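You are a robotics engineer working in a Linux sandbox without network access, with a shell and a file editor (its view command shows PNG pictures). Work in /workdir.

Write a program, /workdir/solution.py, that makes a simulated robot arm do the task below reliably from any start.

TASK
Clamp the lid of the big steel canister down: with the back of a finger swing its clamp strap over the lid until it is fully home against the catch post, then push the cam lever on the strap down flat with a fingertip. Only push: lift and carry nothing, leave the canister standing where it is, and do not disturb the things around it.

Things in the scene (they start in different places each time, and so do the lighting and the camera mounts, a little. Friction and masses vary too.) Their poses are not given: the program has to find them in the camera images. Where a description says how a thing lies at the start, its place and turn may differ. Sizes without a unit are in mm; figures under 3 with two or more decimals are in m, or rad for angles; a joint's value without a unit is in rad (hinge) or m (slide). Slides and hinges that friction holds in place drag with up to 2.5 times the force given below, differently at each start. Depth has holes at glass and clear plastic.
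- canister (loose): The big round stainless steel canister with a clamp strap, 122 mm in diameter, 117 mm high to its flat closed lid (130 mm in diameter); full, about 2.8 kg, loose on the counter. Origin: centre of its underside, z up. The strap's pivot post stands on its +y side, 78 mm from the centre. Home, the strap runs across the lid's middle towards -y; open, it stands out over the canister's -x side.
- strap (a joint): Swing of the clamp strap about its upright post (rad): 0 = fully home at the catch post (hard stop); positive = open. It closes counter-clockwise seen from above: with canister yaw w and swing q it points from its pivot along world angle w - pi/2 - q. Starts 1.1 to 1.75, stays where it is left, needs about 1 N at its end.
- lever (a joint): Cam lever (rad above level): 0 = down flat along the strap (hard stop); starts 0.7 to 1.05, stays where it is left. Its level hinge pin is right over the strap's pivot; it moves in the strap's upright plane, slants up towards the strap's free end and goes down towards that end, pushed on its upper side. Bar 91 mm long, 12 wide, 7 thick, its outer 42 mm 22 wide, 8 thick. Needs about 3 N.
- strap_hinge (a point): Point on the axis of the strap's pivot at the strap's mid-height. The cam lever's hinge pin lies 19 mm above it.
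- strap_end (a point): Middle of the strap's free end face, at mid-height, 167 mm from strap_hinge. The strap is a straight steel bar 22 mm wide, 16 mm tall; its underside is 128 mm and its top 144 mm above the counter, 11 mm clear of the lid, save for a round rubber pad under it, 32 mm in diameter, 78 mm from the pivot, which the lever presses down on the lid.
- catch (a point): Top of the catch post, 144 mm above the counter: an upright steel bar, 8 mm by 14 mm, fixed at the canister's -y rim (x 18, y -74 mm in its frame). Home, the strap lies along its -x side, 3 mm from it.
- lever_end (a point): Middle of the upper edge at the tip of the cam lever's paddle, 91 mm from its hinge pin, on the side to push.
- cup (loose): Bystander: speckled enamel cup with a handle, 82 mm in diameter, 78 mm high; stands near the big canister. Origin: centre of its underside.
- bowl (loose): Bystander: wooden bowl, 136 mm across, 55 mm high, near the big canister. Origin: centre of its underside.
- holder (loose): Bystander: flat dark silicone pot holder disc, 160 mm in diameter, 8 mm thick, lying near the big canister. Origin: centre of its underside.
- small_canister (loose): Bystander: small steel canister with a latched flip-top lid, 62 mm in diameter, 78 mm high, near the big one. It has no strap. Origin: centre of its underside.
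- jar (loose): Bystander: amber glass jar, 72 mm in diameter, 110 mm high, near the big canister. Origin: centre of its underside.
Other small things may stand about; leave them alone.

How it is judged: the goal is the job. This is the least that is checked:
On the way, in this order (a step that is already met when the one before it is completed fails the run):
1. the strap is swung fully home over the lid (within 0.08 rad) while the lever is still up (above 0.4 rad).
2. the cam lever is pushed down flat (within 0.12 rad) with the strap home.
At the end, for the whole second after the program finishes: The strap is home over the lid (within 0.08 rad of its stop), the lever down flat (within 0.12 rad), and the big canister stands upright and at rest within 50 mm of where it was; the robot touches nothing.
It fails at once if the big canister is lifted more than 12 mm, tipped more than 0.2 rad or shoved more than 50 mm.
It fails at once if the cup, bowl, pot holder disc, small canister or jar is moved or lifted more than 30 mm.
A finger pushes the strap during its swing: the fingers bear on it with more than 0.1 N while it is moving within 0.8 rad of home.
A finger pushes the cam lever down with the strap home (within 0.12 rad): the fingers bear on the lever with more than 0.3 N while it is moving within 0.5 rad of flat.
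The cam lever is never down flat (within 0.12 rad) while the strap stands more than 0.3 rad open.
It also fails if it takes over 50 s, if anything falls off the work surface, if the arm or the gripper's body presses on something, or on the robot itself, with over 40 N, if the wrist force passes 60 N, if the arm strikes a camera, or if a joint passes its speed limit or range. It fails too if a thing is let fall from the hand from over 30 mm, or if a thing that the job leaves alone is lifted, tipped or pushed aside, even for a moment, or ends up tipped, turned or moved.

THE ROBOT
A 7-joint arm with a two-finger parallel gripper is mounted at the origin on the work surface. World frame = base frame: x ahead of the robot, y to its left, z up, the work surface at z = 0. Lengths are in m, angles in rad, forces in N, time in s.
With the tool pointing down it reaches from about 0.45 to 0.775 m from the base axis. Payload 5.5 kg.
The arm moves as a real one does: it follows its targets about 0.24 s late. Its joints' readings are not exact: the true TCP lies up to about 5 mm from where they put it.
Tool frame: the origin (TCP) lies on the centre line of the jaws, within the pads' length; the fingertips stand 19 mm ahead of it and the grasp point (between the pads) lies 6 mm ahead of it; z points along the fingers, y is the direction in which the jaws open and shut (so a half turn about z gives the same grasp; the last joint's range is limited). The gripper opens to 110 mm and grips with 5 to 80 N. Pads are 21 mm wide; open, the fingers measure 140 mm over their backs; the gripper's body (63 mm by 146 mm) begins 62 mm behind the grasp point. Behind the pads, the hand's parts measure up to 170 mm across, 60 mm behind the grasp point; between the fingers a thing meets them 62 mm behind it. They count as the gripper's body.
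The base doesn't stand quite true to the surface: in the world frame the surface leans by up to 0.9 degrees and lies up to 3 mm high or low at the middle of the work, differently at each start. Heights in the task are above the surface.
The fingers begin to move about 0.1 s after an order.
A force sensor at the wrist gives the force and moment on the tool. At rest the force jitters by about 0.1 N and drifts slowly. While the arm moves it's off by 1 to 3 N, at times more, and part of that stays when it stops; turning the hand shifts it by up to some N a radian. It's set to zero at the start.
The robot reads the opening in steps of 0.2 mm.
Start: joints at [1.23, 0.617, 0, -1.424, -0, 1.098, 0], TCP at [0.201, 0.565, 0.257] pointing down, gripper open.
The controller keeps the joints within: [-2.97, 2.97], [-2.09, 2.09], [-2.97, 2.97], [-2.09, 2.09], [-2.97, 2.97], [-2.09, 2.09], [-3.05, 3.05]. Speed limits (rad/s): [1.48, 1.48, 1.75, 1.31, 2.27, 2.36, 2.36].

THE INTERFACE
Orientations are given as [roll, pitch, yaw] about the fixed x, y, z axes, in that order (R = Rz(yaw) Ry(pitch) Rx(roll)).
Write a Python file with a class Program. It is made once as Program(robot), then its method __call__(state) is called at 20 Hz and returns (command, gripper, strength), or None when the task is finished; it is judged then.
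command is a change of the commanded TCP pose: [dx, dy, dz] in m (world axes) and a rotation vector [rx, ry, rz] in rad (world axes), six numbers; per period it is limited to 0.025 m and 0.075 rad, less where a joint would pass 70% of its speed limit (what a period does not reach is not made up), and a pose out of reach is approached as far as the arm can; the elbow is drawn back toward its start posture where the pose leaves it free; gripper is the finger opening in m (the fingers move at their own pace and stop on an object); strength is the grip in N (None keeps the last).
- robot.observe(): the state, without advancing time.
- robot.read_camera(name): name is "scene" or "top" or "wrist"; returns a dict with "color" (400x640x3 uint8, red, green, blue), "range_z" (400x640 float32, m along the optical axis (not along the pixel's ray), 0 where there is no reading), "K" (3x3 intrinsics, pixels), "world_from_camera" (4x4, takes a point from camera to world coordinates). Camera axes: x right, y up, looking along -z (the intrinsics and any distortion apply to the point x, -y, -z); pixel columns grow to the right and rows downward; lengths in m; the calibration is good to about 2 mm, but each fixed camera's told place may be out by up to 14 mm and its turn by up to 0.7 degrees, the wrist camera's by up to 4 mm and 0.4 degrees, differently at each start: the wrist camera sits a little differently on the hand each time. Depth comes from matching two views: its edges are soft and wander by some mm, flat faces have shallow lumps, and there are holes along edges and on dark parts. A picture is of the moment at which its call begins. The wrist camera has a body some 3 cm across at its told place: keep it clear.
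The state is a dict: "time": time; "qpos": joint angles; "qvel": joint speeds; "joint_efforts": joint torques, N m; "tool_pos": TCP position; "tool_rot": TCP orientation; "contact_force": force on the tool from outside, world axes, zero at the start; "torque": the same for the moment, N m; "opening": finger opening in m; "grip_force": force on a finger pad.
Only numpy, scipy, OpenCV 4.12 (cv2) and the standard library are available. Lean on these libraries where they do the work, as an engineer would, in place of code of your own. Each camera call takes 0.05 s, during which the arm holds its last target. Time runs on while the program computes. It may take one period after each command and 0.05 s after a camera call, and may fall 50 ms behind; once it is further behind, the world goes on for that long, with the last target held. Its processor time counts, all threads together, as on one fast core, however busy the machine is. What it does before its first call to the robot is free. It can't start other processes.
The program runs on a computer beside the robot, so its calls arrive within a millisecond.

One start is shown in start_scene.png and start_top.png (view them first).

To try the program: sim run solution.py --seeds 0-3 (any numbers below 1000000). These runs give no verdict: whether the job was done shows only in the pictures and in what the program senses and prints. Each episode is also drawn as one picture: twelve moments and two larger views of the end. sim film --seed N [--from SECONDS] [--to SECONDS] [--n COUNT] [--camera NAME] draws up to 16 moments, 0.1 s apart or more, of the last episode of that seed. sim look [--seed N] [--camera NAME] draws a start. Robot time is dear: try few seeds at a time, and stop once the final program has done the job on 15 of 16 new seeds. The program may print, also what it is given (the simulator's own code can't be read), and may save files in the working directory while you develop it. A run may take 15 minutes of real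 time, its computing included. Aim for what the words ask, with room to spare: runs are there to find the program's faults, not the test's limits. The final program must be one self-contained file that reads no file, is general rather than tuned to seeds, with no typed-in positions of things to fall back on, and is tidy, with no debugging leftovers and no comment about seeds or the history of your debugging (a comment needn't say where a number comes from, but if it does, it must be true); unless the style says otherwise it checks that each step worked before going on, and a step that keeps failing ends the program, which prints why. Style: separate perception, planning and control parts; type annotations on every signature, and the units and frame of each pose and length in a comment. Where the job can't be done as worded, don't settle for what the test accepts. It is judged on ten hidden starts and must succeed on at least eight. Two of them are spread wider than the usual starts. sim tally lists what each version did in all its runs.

View /workdir/start_scene.png

View /workdir/start_top.png

```bash
cd /workdir; ls -la; sim --help; sim run --help; sim look --help; sim film --help; python3 -V; nproc
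```

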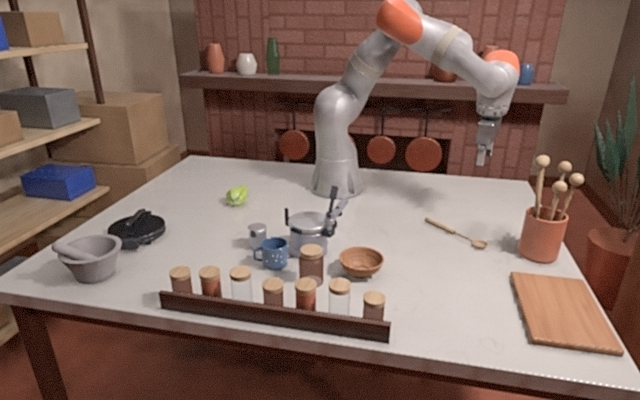

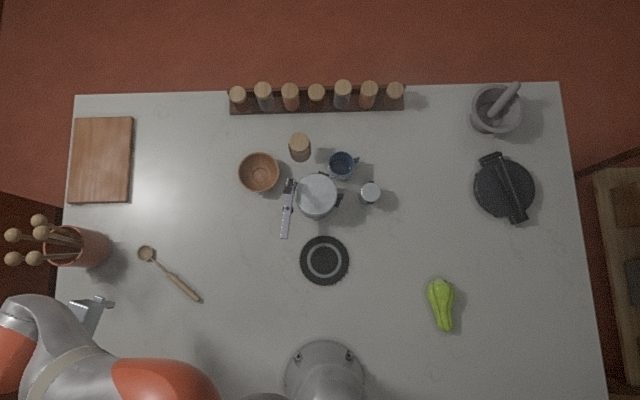

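```text
total 736
drwxr-xr-x  3 agent agent   4096 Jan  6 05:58 .
drwxr-xr-x 23 root  root    4096 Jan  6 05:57 ..
drwxr-xr-x  2 agent agent   4096 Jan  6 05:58 pics
-rw-r--r--  1 agent agent 382766 Jan  1  1970 start_scene.png
-rw-r--r--  1 agent agent 355660 Jan  1  1970 start_top.png
usage: sim [-h] {run,look,film,tally} ...

positional arguments:
  {run,look,film,tally}

options:
  -h, --help            show this help message and exit
usage: sim run [-h] [--seeds SEEDS] [--film] program

positional arguments:
  program

options:
  -h, --help     show this help message and exit
  --seeds SEEDS
  --film
usage: sim look [-h] [--seed SEED] [--camera CAMERA]

options:
  -h, --help       show this help message and exit
  --seed SEED
  --camera CAMERA
usage: sim film [-h] [--seed SEED] [--from START] [--to STOP] [--n N]
                [--camera CAMERA]

options:
  -h, --help       show this help message and exit
  --seed SEED
  --from START
  --to STOP
  --n N
  --camera CAMERA
Python 3.13.15
4
```

```bash
cd /workdir; mkdir -p dev; cat > dev/cap0.py <<'E'
import numpy as np, pickle, os, time
class Program:
    def __init__(s, robot):
        s.r=robot
    def __call__(s, st):
        d={n:s.r.read_camera(n) for n in ("scene","top","wrist")}
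        d['state']=st
        i=0
        while os.path.exists(f'/workdir/dev/c0_{i}.pkl'): i+=1
        pickle.dump(d,open(f'/workdir/dev/c0_{i}.pkl','wb'))
        np.set_printoptions(precision=4,suppress=True)
        print(st)
        for n in ("scene","top","wrist"): print(n,d[n]['K'],d[n]['world_from_camera'], d[n].keys())
        return None
E
time sim run dev/cap0.py --seeds 0-3; ls dev pics; sim look --seed 1 --camera wrist
```

```text
seed 0: ran (1.45 s)
  peaks (forces smoothed over 0.04 s; joint_speed as a share of its limit): {'wrist_N': 0.02, 'joint_speed': 0.0}
  printed:
    {'time': 0.0, 'qpos': array([ 1.23  ,  0.6173,  0.0001, -1.4244, -0.    ,  1.0982,  0.0001]), 'qvel': array([-0.0015, -0.0006, -0.0011,  0.0001,  0.0007,  0.0021,  0.0004]), 'joint_efforts': array([ -0.2352, -60.4684,  -0.5231,  24.5984,  -0.6594,   0.0243,
             0.0386]), 'tool_pos': array([0.2005, 0.5655, 0.2565]), 'tool_rot': array([ 3.1416,  0.0017, -1.9116]), 'contact_force': array([0., 0., 0.]), 'torque': array([-0.0027, -0.0017, -0.0041]), 'grip_force': 0.0, 'opening': 0.11042400000000001}
    scene [[439.3303   0.     318.9639]
     [  0.     439.3303 201.0528]
     [  0.       0.       1.    ]] [[-0.2249 -0.4046  0.8864  1.7808]
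     [ 0.9742 -0.1134  0.1954  0.3037]
     [ 0.0214  0.9074  0.4197  0.7514]
     [ 0.      0.      0.      1.    ]] dict_keys(['color', 'range_z', 'K', 'world_from_camera'])
    top [[394.2901   0.     312.8182]
     [  0.     394.2901 200.3777]
     [  0.       0.       1.    ]] [[-0.013   0.9812 -0.1924  0.3297]
     [-0.9999 -0.0141 -0.0046  0.0032]
     [-0.0072  0.1923  0.9813  1.2795]
     [ 0.      0.      0.      1.    ]] dict_keys(['color', 'range_z', 'K', 'world_from_camera'])
    wrist [[305.3872   0.     317.2298]
     [  0.     305.3872 193.0522]
     [  0.       0.       1.    ]] [[ 0.9425  0.3193  0.0987  0.217 ]
     [-0.3342  0.9011  0.2764  0.6401]
     [-0.0007 -0.2934  0.956   0.3753]
     [ 0.      0.      0.      1.    ]] dict_keys(['color', 'range_z', 'K', 'world_from_camera'])
seed 1: ran (1.45 s)
  peaks (forces smoothed over 0.04 s; joint_speed as a share of its limit): {'wrist_N': 0.02, 'joint_speed': 0.0}
  printed:
    {'time': 0.0, 'qpos': array([ 1.23  ,  0.6173,  0.    , -1.4244,  0.    ,  1.0983, -0.    ]), 'qvel': array([-0.0012, -0.0002,  0.0016,  0.001 ,  0.0011,  0.0006,  0.0007]), 'joint_efforts': array([ -0.7409, -59.993 ,  -0.7436,  24.8511,  -0.6521,  -0.0028,
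             0.038 ]), 'tool_pos': array([0.2005, 0.5655, 0.2565]), 'tool_rot': array([ 3.1416,  0.0015, -1.9116]), 'contact_force': array([0., 0., 0.]), 'torque': array([ 0.004 , -0.0092,  0.0027]), 'grip_force': 0.0, 'opening': 0.11042400000000001}
    scene [[439.3303   0.     318.9639]
     [  0.     439.3303 201.0528]
     [  0.       0.       1.    ]] [[-0.2078 -0.3831  0.9     1.7959]
     [ 0.9781 -0.0926  0.1864  0.2892]
     [ 0.012   0.919   0.394   0.6863]
     [ 0.      0.      0.      1.    ]] dict_keys(['color', 'range_z', 'K', 'world_from_camera'])
    top [[394.2901   0.     312.8182]
     [  0.     394.2901 200.3777]
     [  0.       0.       1.    ]] [[-0.0416  0.9812 -0.1882  0.3171]
     [-0.9991 -0.0431 -0.0039  0.0282]
     [-0.012   0.1879  0.9821  1.2949]
     [ 0.      0.      0.      1.    ]] dict_keys(['color', 'range_z', 'K', 'world_from_camera'])
    wrist [[305.3872   0.     317.2298]
     [  0.     305.3872 193.0522]
     [  0.       0.       1.    ]] [[ 0.9425  0.3193  0.0987  0.217 ]
     [-0.3342  0.9011  0.2764  0.6401]
     [-0.0007 -0.2934  0.956   0.3753]
     [ 0.      0.      0.      1.    ]] dict_keys(['color', 'range_z', 'K', 'world_from_camera'])
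seed 2: ran (1.45 s)
  peaks (forces smoothed over 0.04 s; joint_speed as a share of its limit): {'wrist_N': 0.03, 'joint_speed': 0.0}
  printed:
    {'time': 0.0, 'qpos': array([ 1.2301,  0.6173,  0.    , -1.4244, -0.    ,  1.0983,  0.    ]), 'qvel': array([ 0.0012,  0.0009,  0.0005, -0.0008,  0.001 ,  0.0006,  0.    ]), 'joint_efforts': array([ -0.1121, -60.5633,  -0.5064,  24.5513,  -0.6408,   0.0368,
            -0.0067]), 'tool_pos': array([0.2005, 0.5655, 0.2565]), 'tool_rot': array([-3.1416,  0.0015, -1.9115]), 'contact_force': array([0., 0., 0.]), 'torque': array([ 0.001 ,  0.0053, -0.0029]), 'grip_force': 0.0, 'opening': 0.11042400000000001}
    scene [[439.3303   0.     318.9639]
     [  0.     439.3303 201.0528]
     [  0.       0.       1.    ]] [[-0.2301 -0.4096  0.8828  1.7949]
     [ 0.9731 -0.0902  0.2118  0.3164]
     [-0.0072  0.9078  0.4194  0.7294]
     [ 0.      0.      0.      1.    ]] dict_keys(['color', 'range_z', 'K', 'world_from_camera'])
    top [[394.2901   0.     312.8182]
     [  0.     394.2901 200.3777]
     [  0.       0.       1.    ]] [[ 0.0106  0.9794 -0.2018  0.3159]
     [-0.9998  0.0135  0.0132  0.0262]
     [ 0.0157  0.2017  0.9793  1.307 ]
     [ 0.      0.      0.      1.    ]] dict_keys(['color', 'range_z', 'K', 'world_from_camera'])
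    wrist [[305.3872   0.     317.2298]
     [  0.     305.3872 193.0522]
     [  0.       0.       1.    ]] [[ 0.9425  0.3193  0.0987  0.217 ]
     [-0.3342  0.9011  0.2764  0.6401]
     [-0.0007 -0.2934  0.956   0.3753]
     [ 0.      0.      0.      1.    ]] dict_keys(['color', 'range_z', 'K', 'world_from_camera'])
seed 3: ran (1.45 s)
  peaks (forces smoothed over 0.04 s; joint_speed as a share of its limit): {'wrist_N': 0.02, 'joint_speed': 0.0}
  printed:
    {'time': 0.0, 'qpos': array([ 1.23  ,  0.6173, -0.    , -1.4244,  0.0001,  1.0983,  0.    ]), 'qvel': array([ 0.0003,  0.0007, -0.0006, -0.001 ,  0.    , -0.0008, -0.0001]), 'joint_efforts': array([  0.7483, -60.4835,  -0.0842,  24.5389,  -0.6015,   0.0551,
             0.0468]), 'tool_pos': array([0.2005, 0.5655, 0.2565]), 'tool_rot': array([ 3.1415,  0.0016, -1.9116]), 'contact_force': array([0., 0., 0.]), 'torque': array([-0.0027, -0.0037, -0.0057]), 'grip_force': 0.0, 'opening': 0.11042400000000001}
    scene [[439.3303   0.     318.9639]
     [  0.     439.3303 201.0528]
     [  0.       0.       1.    ]] [[-0.2273 -0.4228  0.8772  1.7883]
     [ 0.9738 -0.0904  0.2088  0.3058]
     [-0.0089  0.9017  0.4323  0.744 ]
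     [ 0.      0.      0.      1.    ]] dict_keys(['color', 'range_z', 'K', 'world_from_camera'])
    top [[394.2901   0.     312.8182]
     [  0.     394.2901 200.3777]
     [  0.       0.       1.    ]] [[ 0.0235  0.9831 -0.1814  0.3131]
     [-0.9997  0.022  -0.01    0.0187]
     [-0.0058  0.1816  0.9834  1.2995]
     [ 0.      0.      0.      1.    ]] dict_keys(['color', 'range_z', 'K', 'world_from_camera'])
    wrist [[305.3872   0.     317.2298]
     [  0.     305.3872 193.0522]
     [  0.       0.       1.    ]] [[ 0.9425  0.3193  0.0987  0.217 ]
     [-0.3342  0.9011  0.2764  0.6401]
     [-0.0007 -0.2934  0.956   0.3753]
     [ 0.      0.      0.      1.    ]] dict_keys(['color', 'range_z', 'K', 'world_from_camera'])
4 run
dev:
c0_0.pkl
c0_1.pkl
c0_2.pkl
c0_3.pkl
cap0.py

pics:
picture: /workdir/pics/look_1.png

real	0m16.855s
user	0m0.082s
sys	0m0.005s
```

```bash
cd /workdir; cat > dev/v0.py <<'E'
import pickle,numpy as np,cv2
def cloud(c):
    z=c['range_z'];K=c['K'];v,u=np.indices(z.shape)
    p=np.stack([(u-K[0,2])/K[0,0]*z,-(v-K[1,2])/K[1,1]*z,-z],-1)
    T=c['world_from_camera'];return p@T[:3,:3].T+T[:3,3], z>0
if __name__=="__main__":
  rows=[]
  for i in range(4):
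    d=pickle.load(open(f'dev/c0_{i}.pkl','rb'))
    r=[]
    for n,(u0,v0) in (('top',(230,120)),('scene',(230,160))):
        c=d[n];P,ok=cloud(c)
        h=cv2.applyColorMap(np.clip((P[...,2]+.02)/.26*255,0,255).astype('u1'),cv2.COLORMAP_TURBO);h[~ok]=0
        for im in (c['color'][...,::-1],h):
            r.append(cv2.resize(im[v0:v0+150,u0:u0+180],None,fx=2.5,fy=2.5,interpolation=cv2.INTER_NEAREST))
    rows.append(np.hstack(r))
  cv2.imwrite('dev/v.png',np.vstack(rows))
E
python3 dev/v0.py
```

View /workdir/dev/v.png

View /workdir/pics/look_1.png

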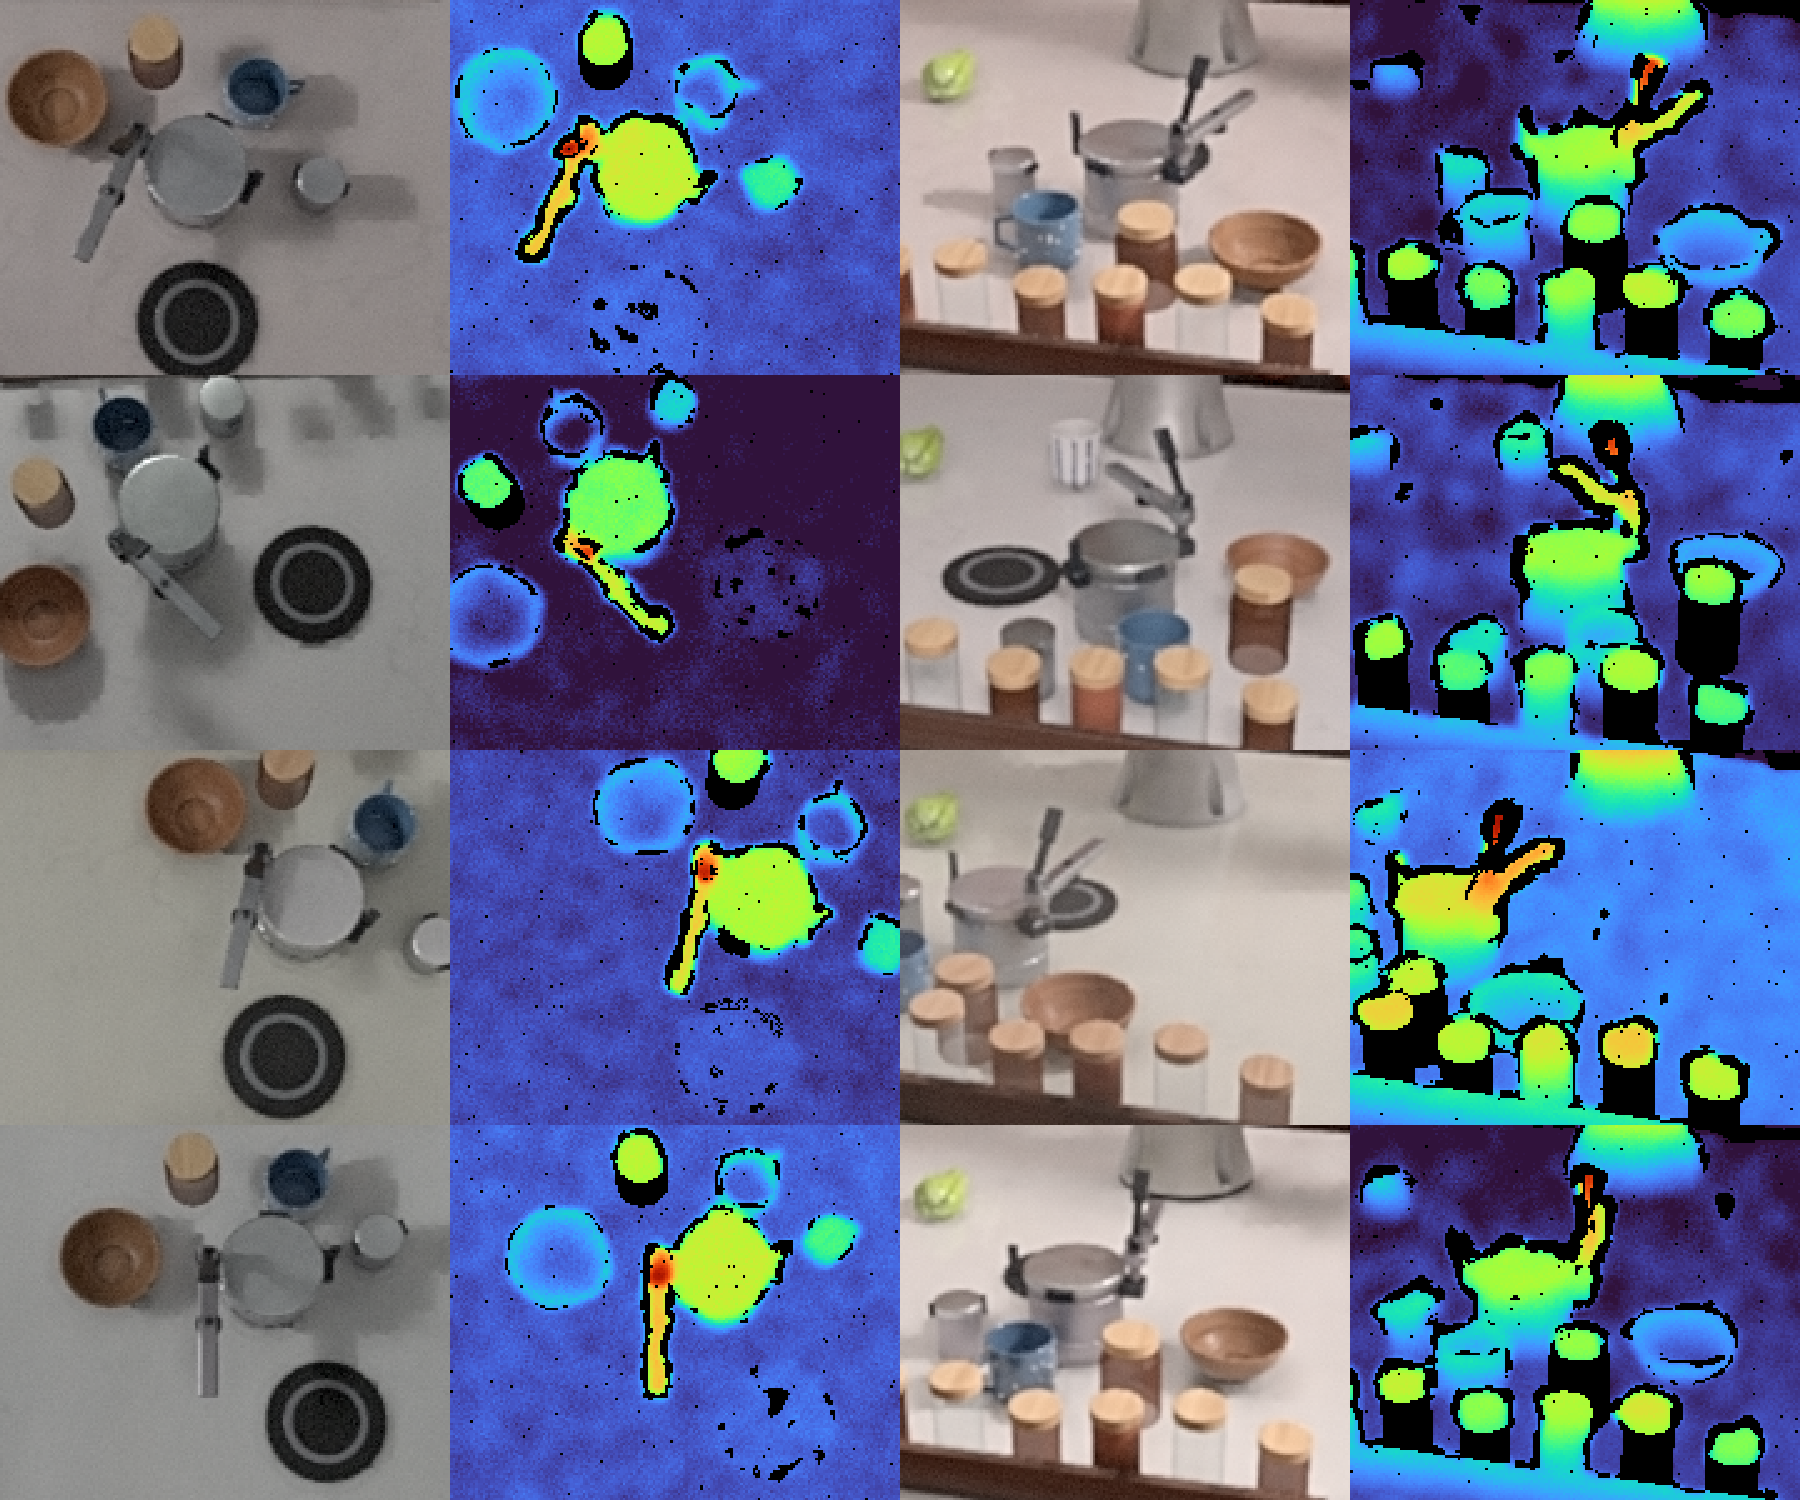

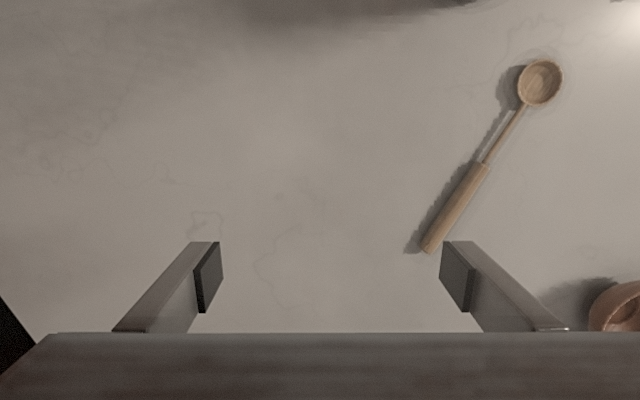

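```bash
cd /workdir; for s in $(seq 4 19); do sim look --seed $s --camera top >/dev/null; done; python3 -c "
import cv2,numpy as np
ims=[cv2.imread(f'pics/look_{s}.png')[60:400,100:540] for s in range(4,20)]
cv2.imwrite('dev/v.png',np.vstack([np.hstack(ims[i*4:i*4+4]) for i in range(4)]))"
```

View /workdir/dev/v.png

```text
[ WARN:0@0.120] global loadsave.cpp:275 findDecoder imread_('pics/look_18.png'): can't open/read file: check file path/integrity
Traceback (most recent call last):
  File "<string>", line 3, in <module>
    ims=[cv2.imread(f'pics/look_{s}.png')[60:400,100:540] for s in range(4,20)]
         ~~~~~~~~~~~~~~~~~~~~~~~~~~~~~~~~^^^^^^^^^^^^^^^^
TypeError: 'NoneType' object is not subscriptable
```

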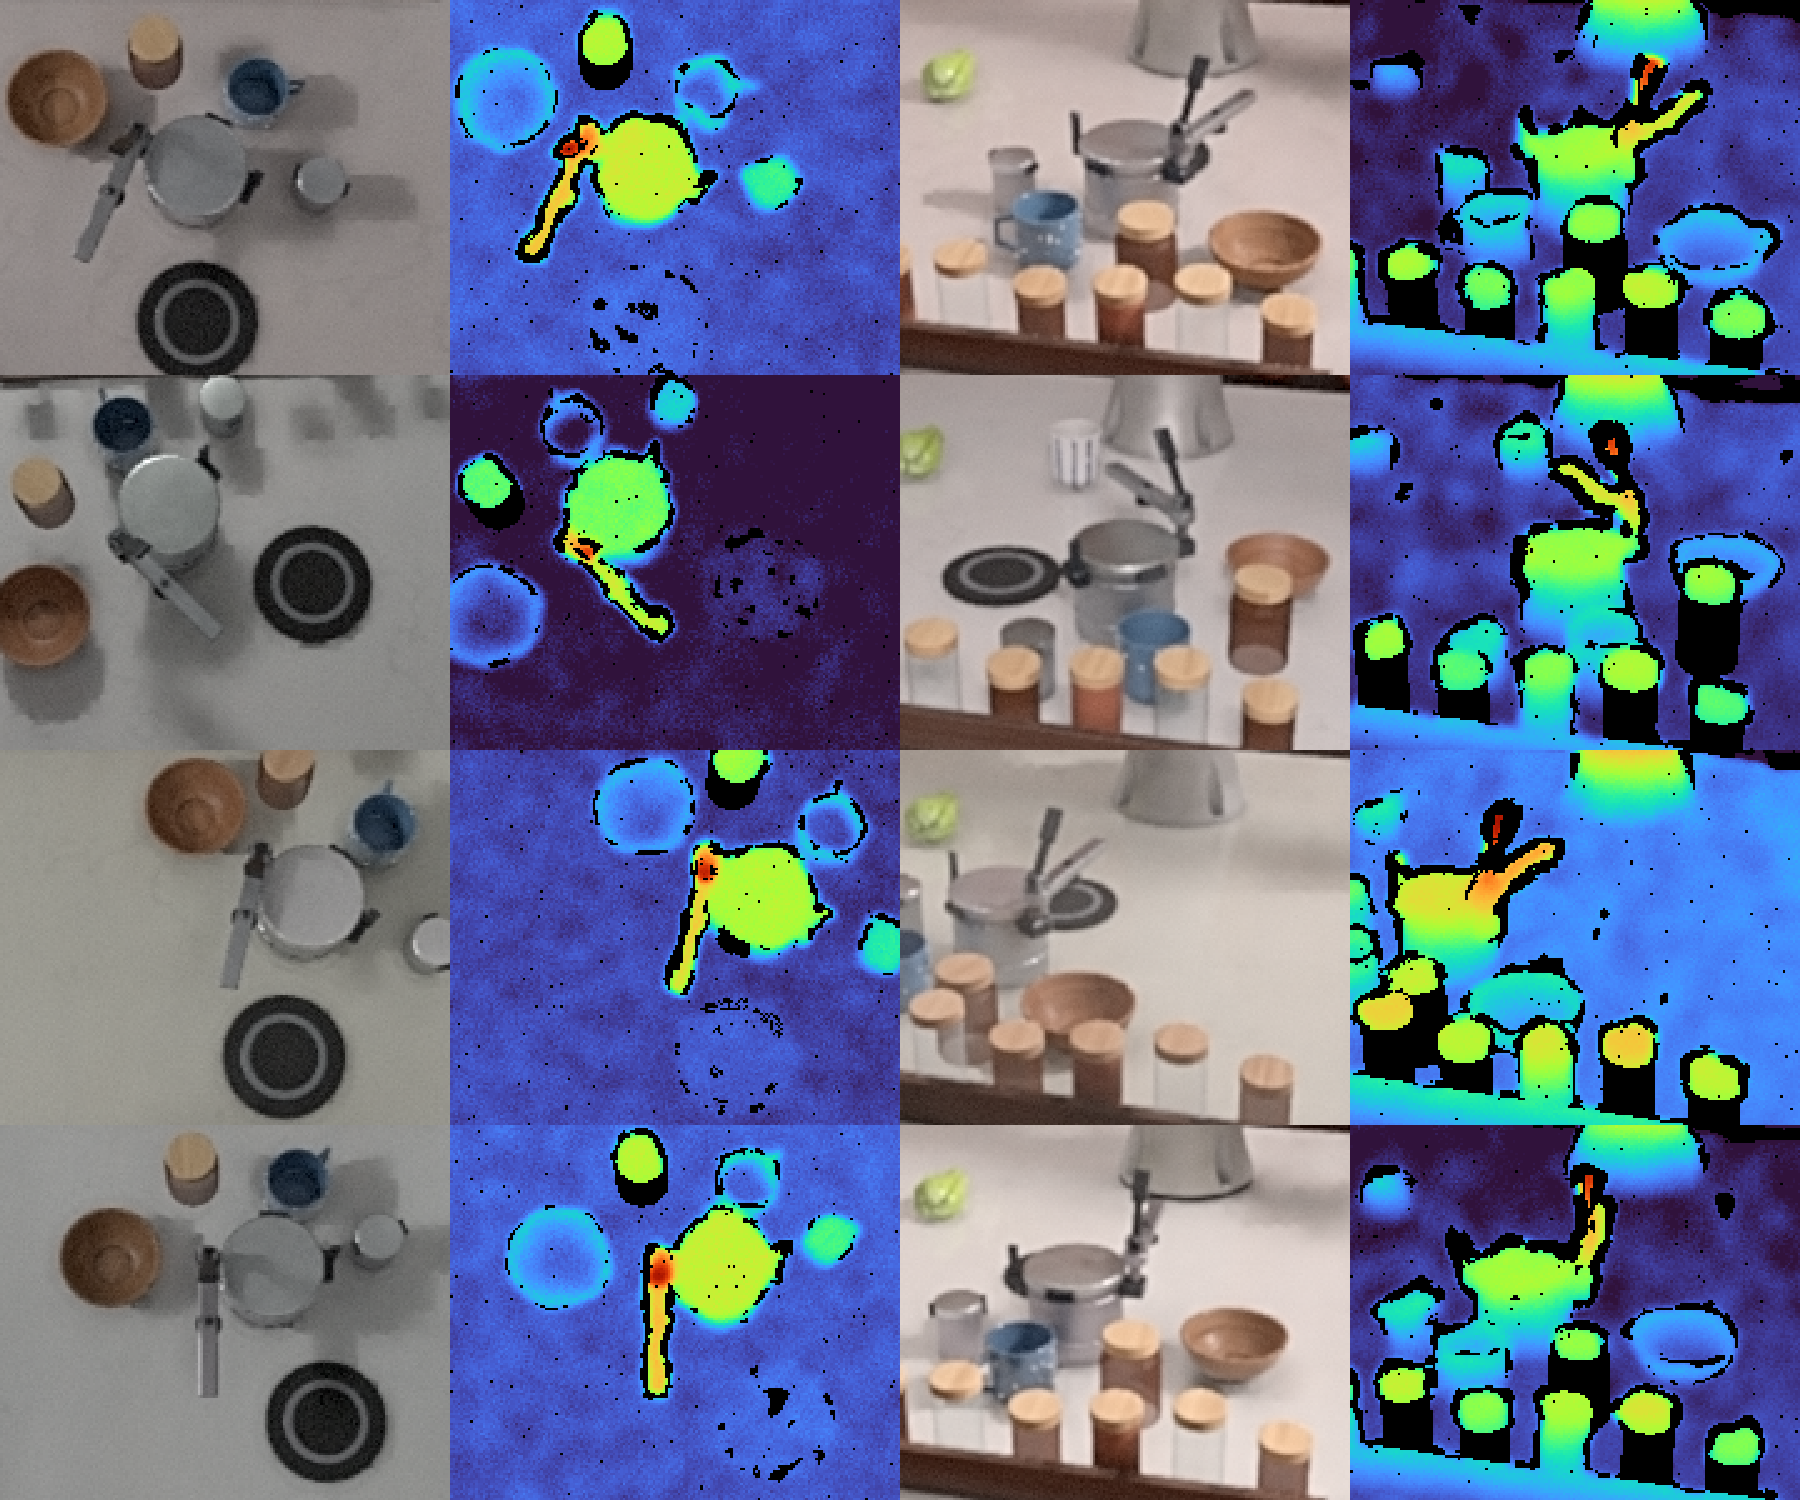

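```bash
cd /workdir; ls pics; sim look --seed 18 --camera top; python3 -c "
import cv2,numpy as np
ims=[cv2.imread(f'pics/look_{s}.png')[60:400,100:540] for s in range(4,16)]
cv2.imwrite('dev/v.png',np.vstack([np.hstack(ims[i*4:i*4+4]) for i in range(3)]))"
```

View /workdir/dev/v.png

```text
look_1.png
look_10.png
look_11.png
look_12.png
look_13.png
look_14.png
look_15.png
look_16.png
look_17.png
look_2.png
look_3.png
look_4.png
look_5.png
look_6.png
look_7.png
look_8.png
look_9.png
picture: /workdir/pics/look_18.png
```

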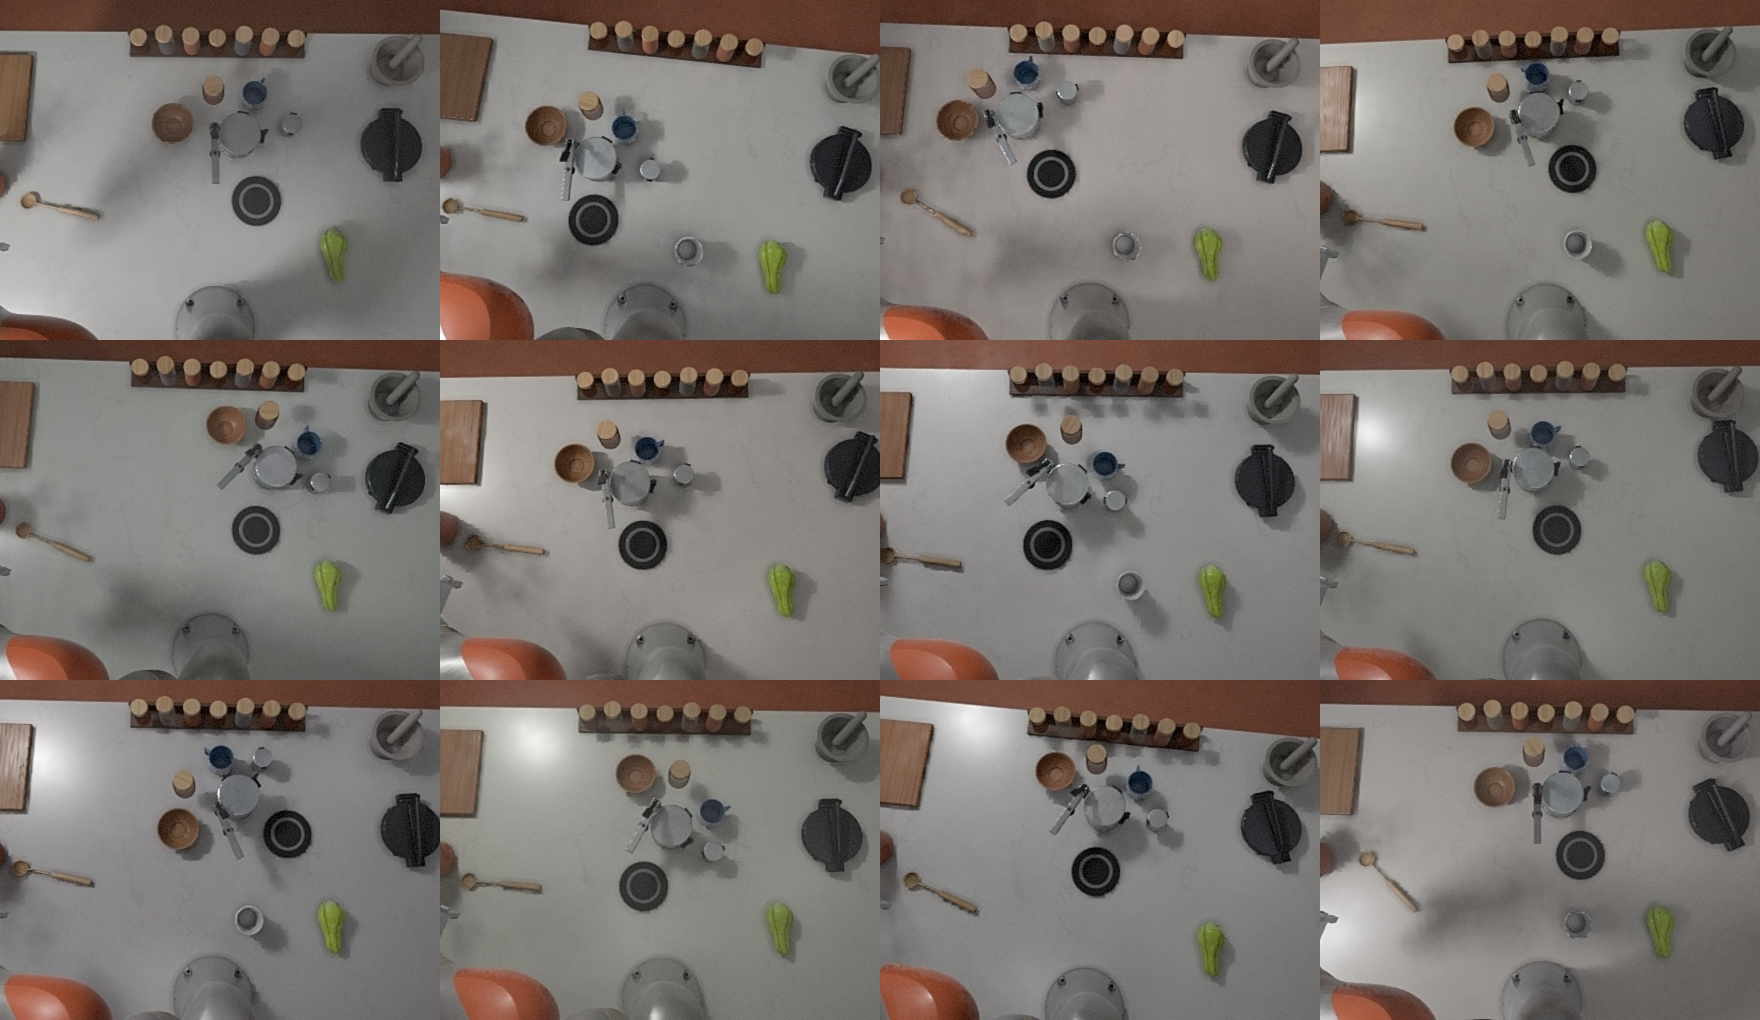

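```bash
cd /workdir; cat > dev/cap1.py <<'E'
import numpy as np, pickle, os, time, cv2
from scipy.spatial.transform import Rotation as Rot
def cloud(c):
    z=c['range_z'];K=c['K'];v,u=np.indices(z.shape)
    p=np.stack([(u-K[0,2])/K[0,0]*z,-(v-K[1,2])/K[1,1]*z,-z],-1)
    T=c['world_from_camera'];return (p@T[:3,:3].T+T[:3,3])[z>0]
def coarse(c):
    P=cloud(c); P=P[(P[:,0]>.2)&(P[:,0]<1.0)&(abs(P[:,1])<.55)]
    A=np.c_[P[:,:2],np.ones(len(P))]; m=abs(P[:,2])<.05
    for t in (.02,.01,.006,.006):
        pl=np.linalg.lstsq(A[m],P[m,2],rcond=None)[0]; h=P[:,2]-A@pl; m=abs(h)<t
    L=P[abs(h-.117)<.012]
    g=np.zeros((200,275),'f4'); g[((L[:,0]-.2)/.004).astype(int),((L[:,1]+.55)/.004).astype(int)]=1
    r=np.hypot(*np.mgrid[-22:23,-22:23])*.004
    k=(r<.062)/(r<.062).sum()-((r>.072)&(r<.088))/((r>.072)&(r<.088)).sum()
    s=cv2.filter2D(g,-1,k); i,j=np.unravel_index(s.argmax(),s.shape)
    c0=np.array([.2+(i+.5)*.004,-.55+(j+.5)*.004])
    S=P[(h>.13)&(h<.26)&(np.hypot(*(P[:,:2]-c0).T)<.24)][:,:2]
    best=(0,)
    for w in np.arange(-np.pi,np.pi,.04):
        pv=c0+.078*np.array([-np.sin(w),np.cos(w)]); d=S-pv
        for q in np.arange(.9,1.95,.04):
            t=w-np.pi/2-q; a=d@[np.cos(t),np.sin(t)]; b=d@[-np.sin(t),np.cos(t)]
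            n=((a>-.015)&(a<.167))@np.exp(-(b/.012)**2)
            if n>best[0]: best=(n,w,q)
    return c0,s.max(),best,pl
def R(yaw): return Rot.from_euler('xyz',[np.pi,0,yaw])
class Program:
    def __init__(s, robot):
        s.r=robot; s.g=s.run(); s.log=[]; s.op=.11
    def __call__(s, st):
        s.st=st; s.log.append(st)
        c=next(s.g,None)
        return None if c is None else (c,s.op,20)
    def move(s,p,yaw,T):
        n=int(T*20); p0,y0=s.p.copy(),s.y
        for i in range(1,n+1):
            u=i/n; u=u*u*(3-2*u)
            pn=p0+(p-p0)*u; yn=y0+(yaw-y0)*u
            yield np.r_[pn-s.p,0,0,yn-s.y]; s.p,s.y=pn,yn; s.log[-1]['cmd']=np.r_[pn,yn]
        for i in range(14): yield np.zeros(6)
        print(s.st['time'],s.st['tool_pos']-p,s.st['tool_rot'],yaw,s.st['qpos'],s.st['contact_force'])
    def run(s):
        np.set_printoptions(precision=4,suppress=True)
        d={'top':s.r.read_camera('top'),'w':[s.r.read_camera('wrist')],'ws':[s.st]}
        s.p=s.st['tool_pos'].copy(); s.y=s.st['tool_rot'][2]
        c0,sc,(n,w,q),pl=coarse(d['top']); print(c0,sc,n,w,q,pl); d['coarse']=(c0,w,q)
        th=w-np.pi/2-q; pv=c0+.078*np.array([-np.sin(w),np.cos(w)])
        u=np.array([np.cos(th),np.sin(th)])
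        s.op=0
        tgt=(c0+pv+u*.11)/2
        yield from s.move(np.r_[tgt+u*.03,.33],th,2.8)
        d['w'].append(s.r.read_camera('wrist')); d['ws'].append(s.st)
        yield from s.move(np.r_[tgt+u*.05,.27],th,1)
        d['w'].append(s.r.read_camera('wrist')); d['ws'].append(s.st)
        th=w-np.pi/2;u=np.array([np.cos(th),np.sin(th)])
        yield from s.move(np.r_[tgt+u*.05,.29],th,1.8)
        d['w'].append(s.r.read_camera('wrist')); d['ws'].append(s.st)
        d['log']=s.log
        i=0
        while os.path.exists(f'/workdir/dev/c1_{i}.pkl'): i+=1
        pickle.dump(d,open(f'/workdir/dev/c1_{i}.pkl','wb'))
E
cd dev; python3 -c "
from cap1 import *
for i in range(4):
    t=time.time();print(coarse(pickle.load(open(f'c0_{i}.pkl','rb'))['top']),time.time()-t)"
```

```text
(array([0.606, 0.028]), np.float32(0.91405606), (np.float64(214.40757852582138), np.float64(-0.5015926535897908), np.float64(1.4600000000000004)), array([0.00630377, 0.01242947, 0.00174067])) 0.2746856212615967
(array([0.646, 0.08 ]), np.float32(0.9193965), (np.float64(193.3863546648023), np.float64(0.7384073464102103), np.float64(1.5800000000000005)), array([-0.01579035,  0.00768638, -0.01107539])) 0.2518312931060791
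(array([ 0.626, -0.12 ]), np.float32(0.9117275), (np.float64(222.39315622814058), np.float64(-0.5815926535897908), np.float64(1.2200000000000002)), array([-0.00306179,  0.00993277,  0.0001044 ])) 0.25298523902893066
(array([ 0.61 , -0.048]), np.float32(0.8861553), (np.float64(245.75091360474065), np.float64(0.058407346410209726), np.float64(1.6600000000000006)), array([ 0.01295773, -0.00381828, -0.00094028])) 0.25569748878479004
```

```bash
cd /workdir; sim run dev/cap1.py --seeds 0-1; cat > dev/v1.py <<'E'
import pickle,numpy as np,cv2,sys
from v0 import cloud
rows=[]
for i in range(2):
    d=pickle.load(open(f'dev/c1_{i}.pkl','rb'))
    r=[];r2=[]
    for c in d['w'][1:]:
        P,ok=cloud(c)
        h=cv2.applyColorMap(np.clip((P[...,2]-.06)/.18*255,0,255).astype('u1'),cv2.COLORMAP_TURBO);h[~ok]=0
        r.append(c['color'][...,::-1]);r2.append(h)
    rows+=[np.hstack(r),np.hstack(r2)]
cv2.imwrite('dev/v.png',np.vstack(rows))
E
python3 dev/v1.py
```

View /workdir/dev/v.png

```text
seed 0: ran (9.34 s, 0.09 s of it while the program computed)
  peaks (forces smoothed over 0.04 s; joint_speed as a share of its limit): {'wrist_N': 1.14, 'joint_speed': 0.42}
  printed:
    [ 0.626 -0.12 ] 0.9316175 233.77901117169012 -0.6215926535897909 1.2200000000000002 [-0.0019  0.0101 -0.0005]
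    3.6917 [-0.  0. -0.] [3.1416 0.0015 2.871 ] -3.4123889803846876 [ 0.0974  0.4974 -0.3079 -1.4405  0.1541  1.2259  0.0432] [ 2.0925 -3.0191 -0.1392]
    5.4417 [ 0.     -0.0001 -0.    ] [-3.1416  0.0015  2.8708] -3.4123889803846876 [ 0.0078  0.5032 -0.1617 -1.5796  0.0886  1.0645  0.0937] [ 2.1008 -3.1319  0.1715]
    7.9917 [0. 0. 0.] [-3.1416  0.0017 -2.1927] -2.1923889803846874 [-0.2575  0.5366  0.0842 -1.4655 -0.0457  1.1408 -1.115 ] [ 0.9438 -0.0173 -0.1593]
seed 1: ran (9.25 s)
  peaks (forces smoothed over 0.04 s; joint_speed as a share of its limit): {'wrist_N': 0.99, 'joint_speed': 0.58}
  printed:
    [0.646 0.08 ] 0.8681655 142.3171213183404 0.9784073464102105 1.8600000000000008 [-0.0167  0.0077 -0.0105]
    3.6 [ 0.      0.0001 -0.    ] [-3.1416  0.0016 -2.4523] -2.452388980384687 [ 0.2241  0.4418 -0.1899 -1.5087  0.0878  1.1981 -0.6692] [-0.8458 -0.0785 -0.1559]
    5.35 [0.     0.     0.0001] [-3.1416  0.0016 -2.4524] -2.452388980384687 [ 0.1423  0.4651 -0.1031 -1.6344  0.0545  1.0436 -0.6665] [-0.832  -0.2277  0.1709]
    7.9 [-0.  0.  0.] [-3.1416  0.0016 -0.6037] -0.592388980384686 [-0.0591  0.6231  0.1934 -1.3343 -0.1197  1.1968 -2.3952] [0.7028 2.4185 0.0423]
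seed 0 drawn, picture: /workdir/pics/film_6_0.png
seed 1 drawn, picture: /workdir/pics/film_6_1.png
2 run
```

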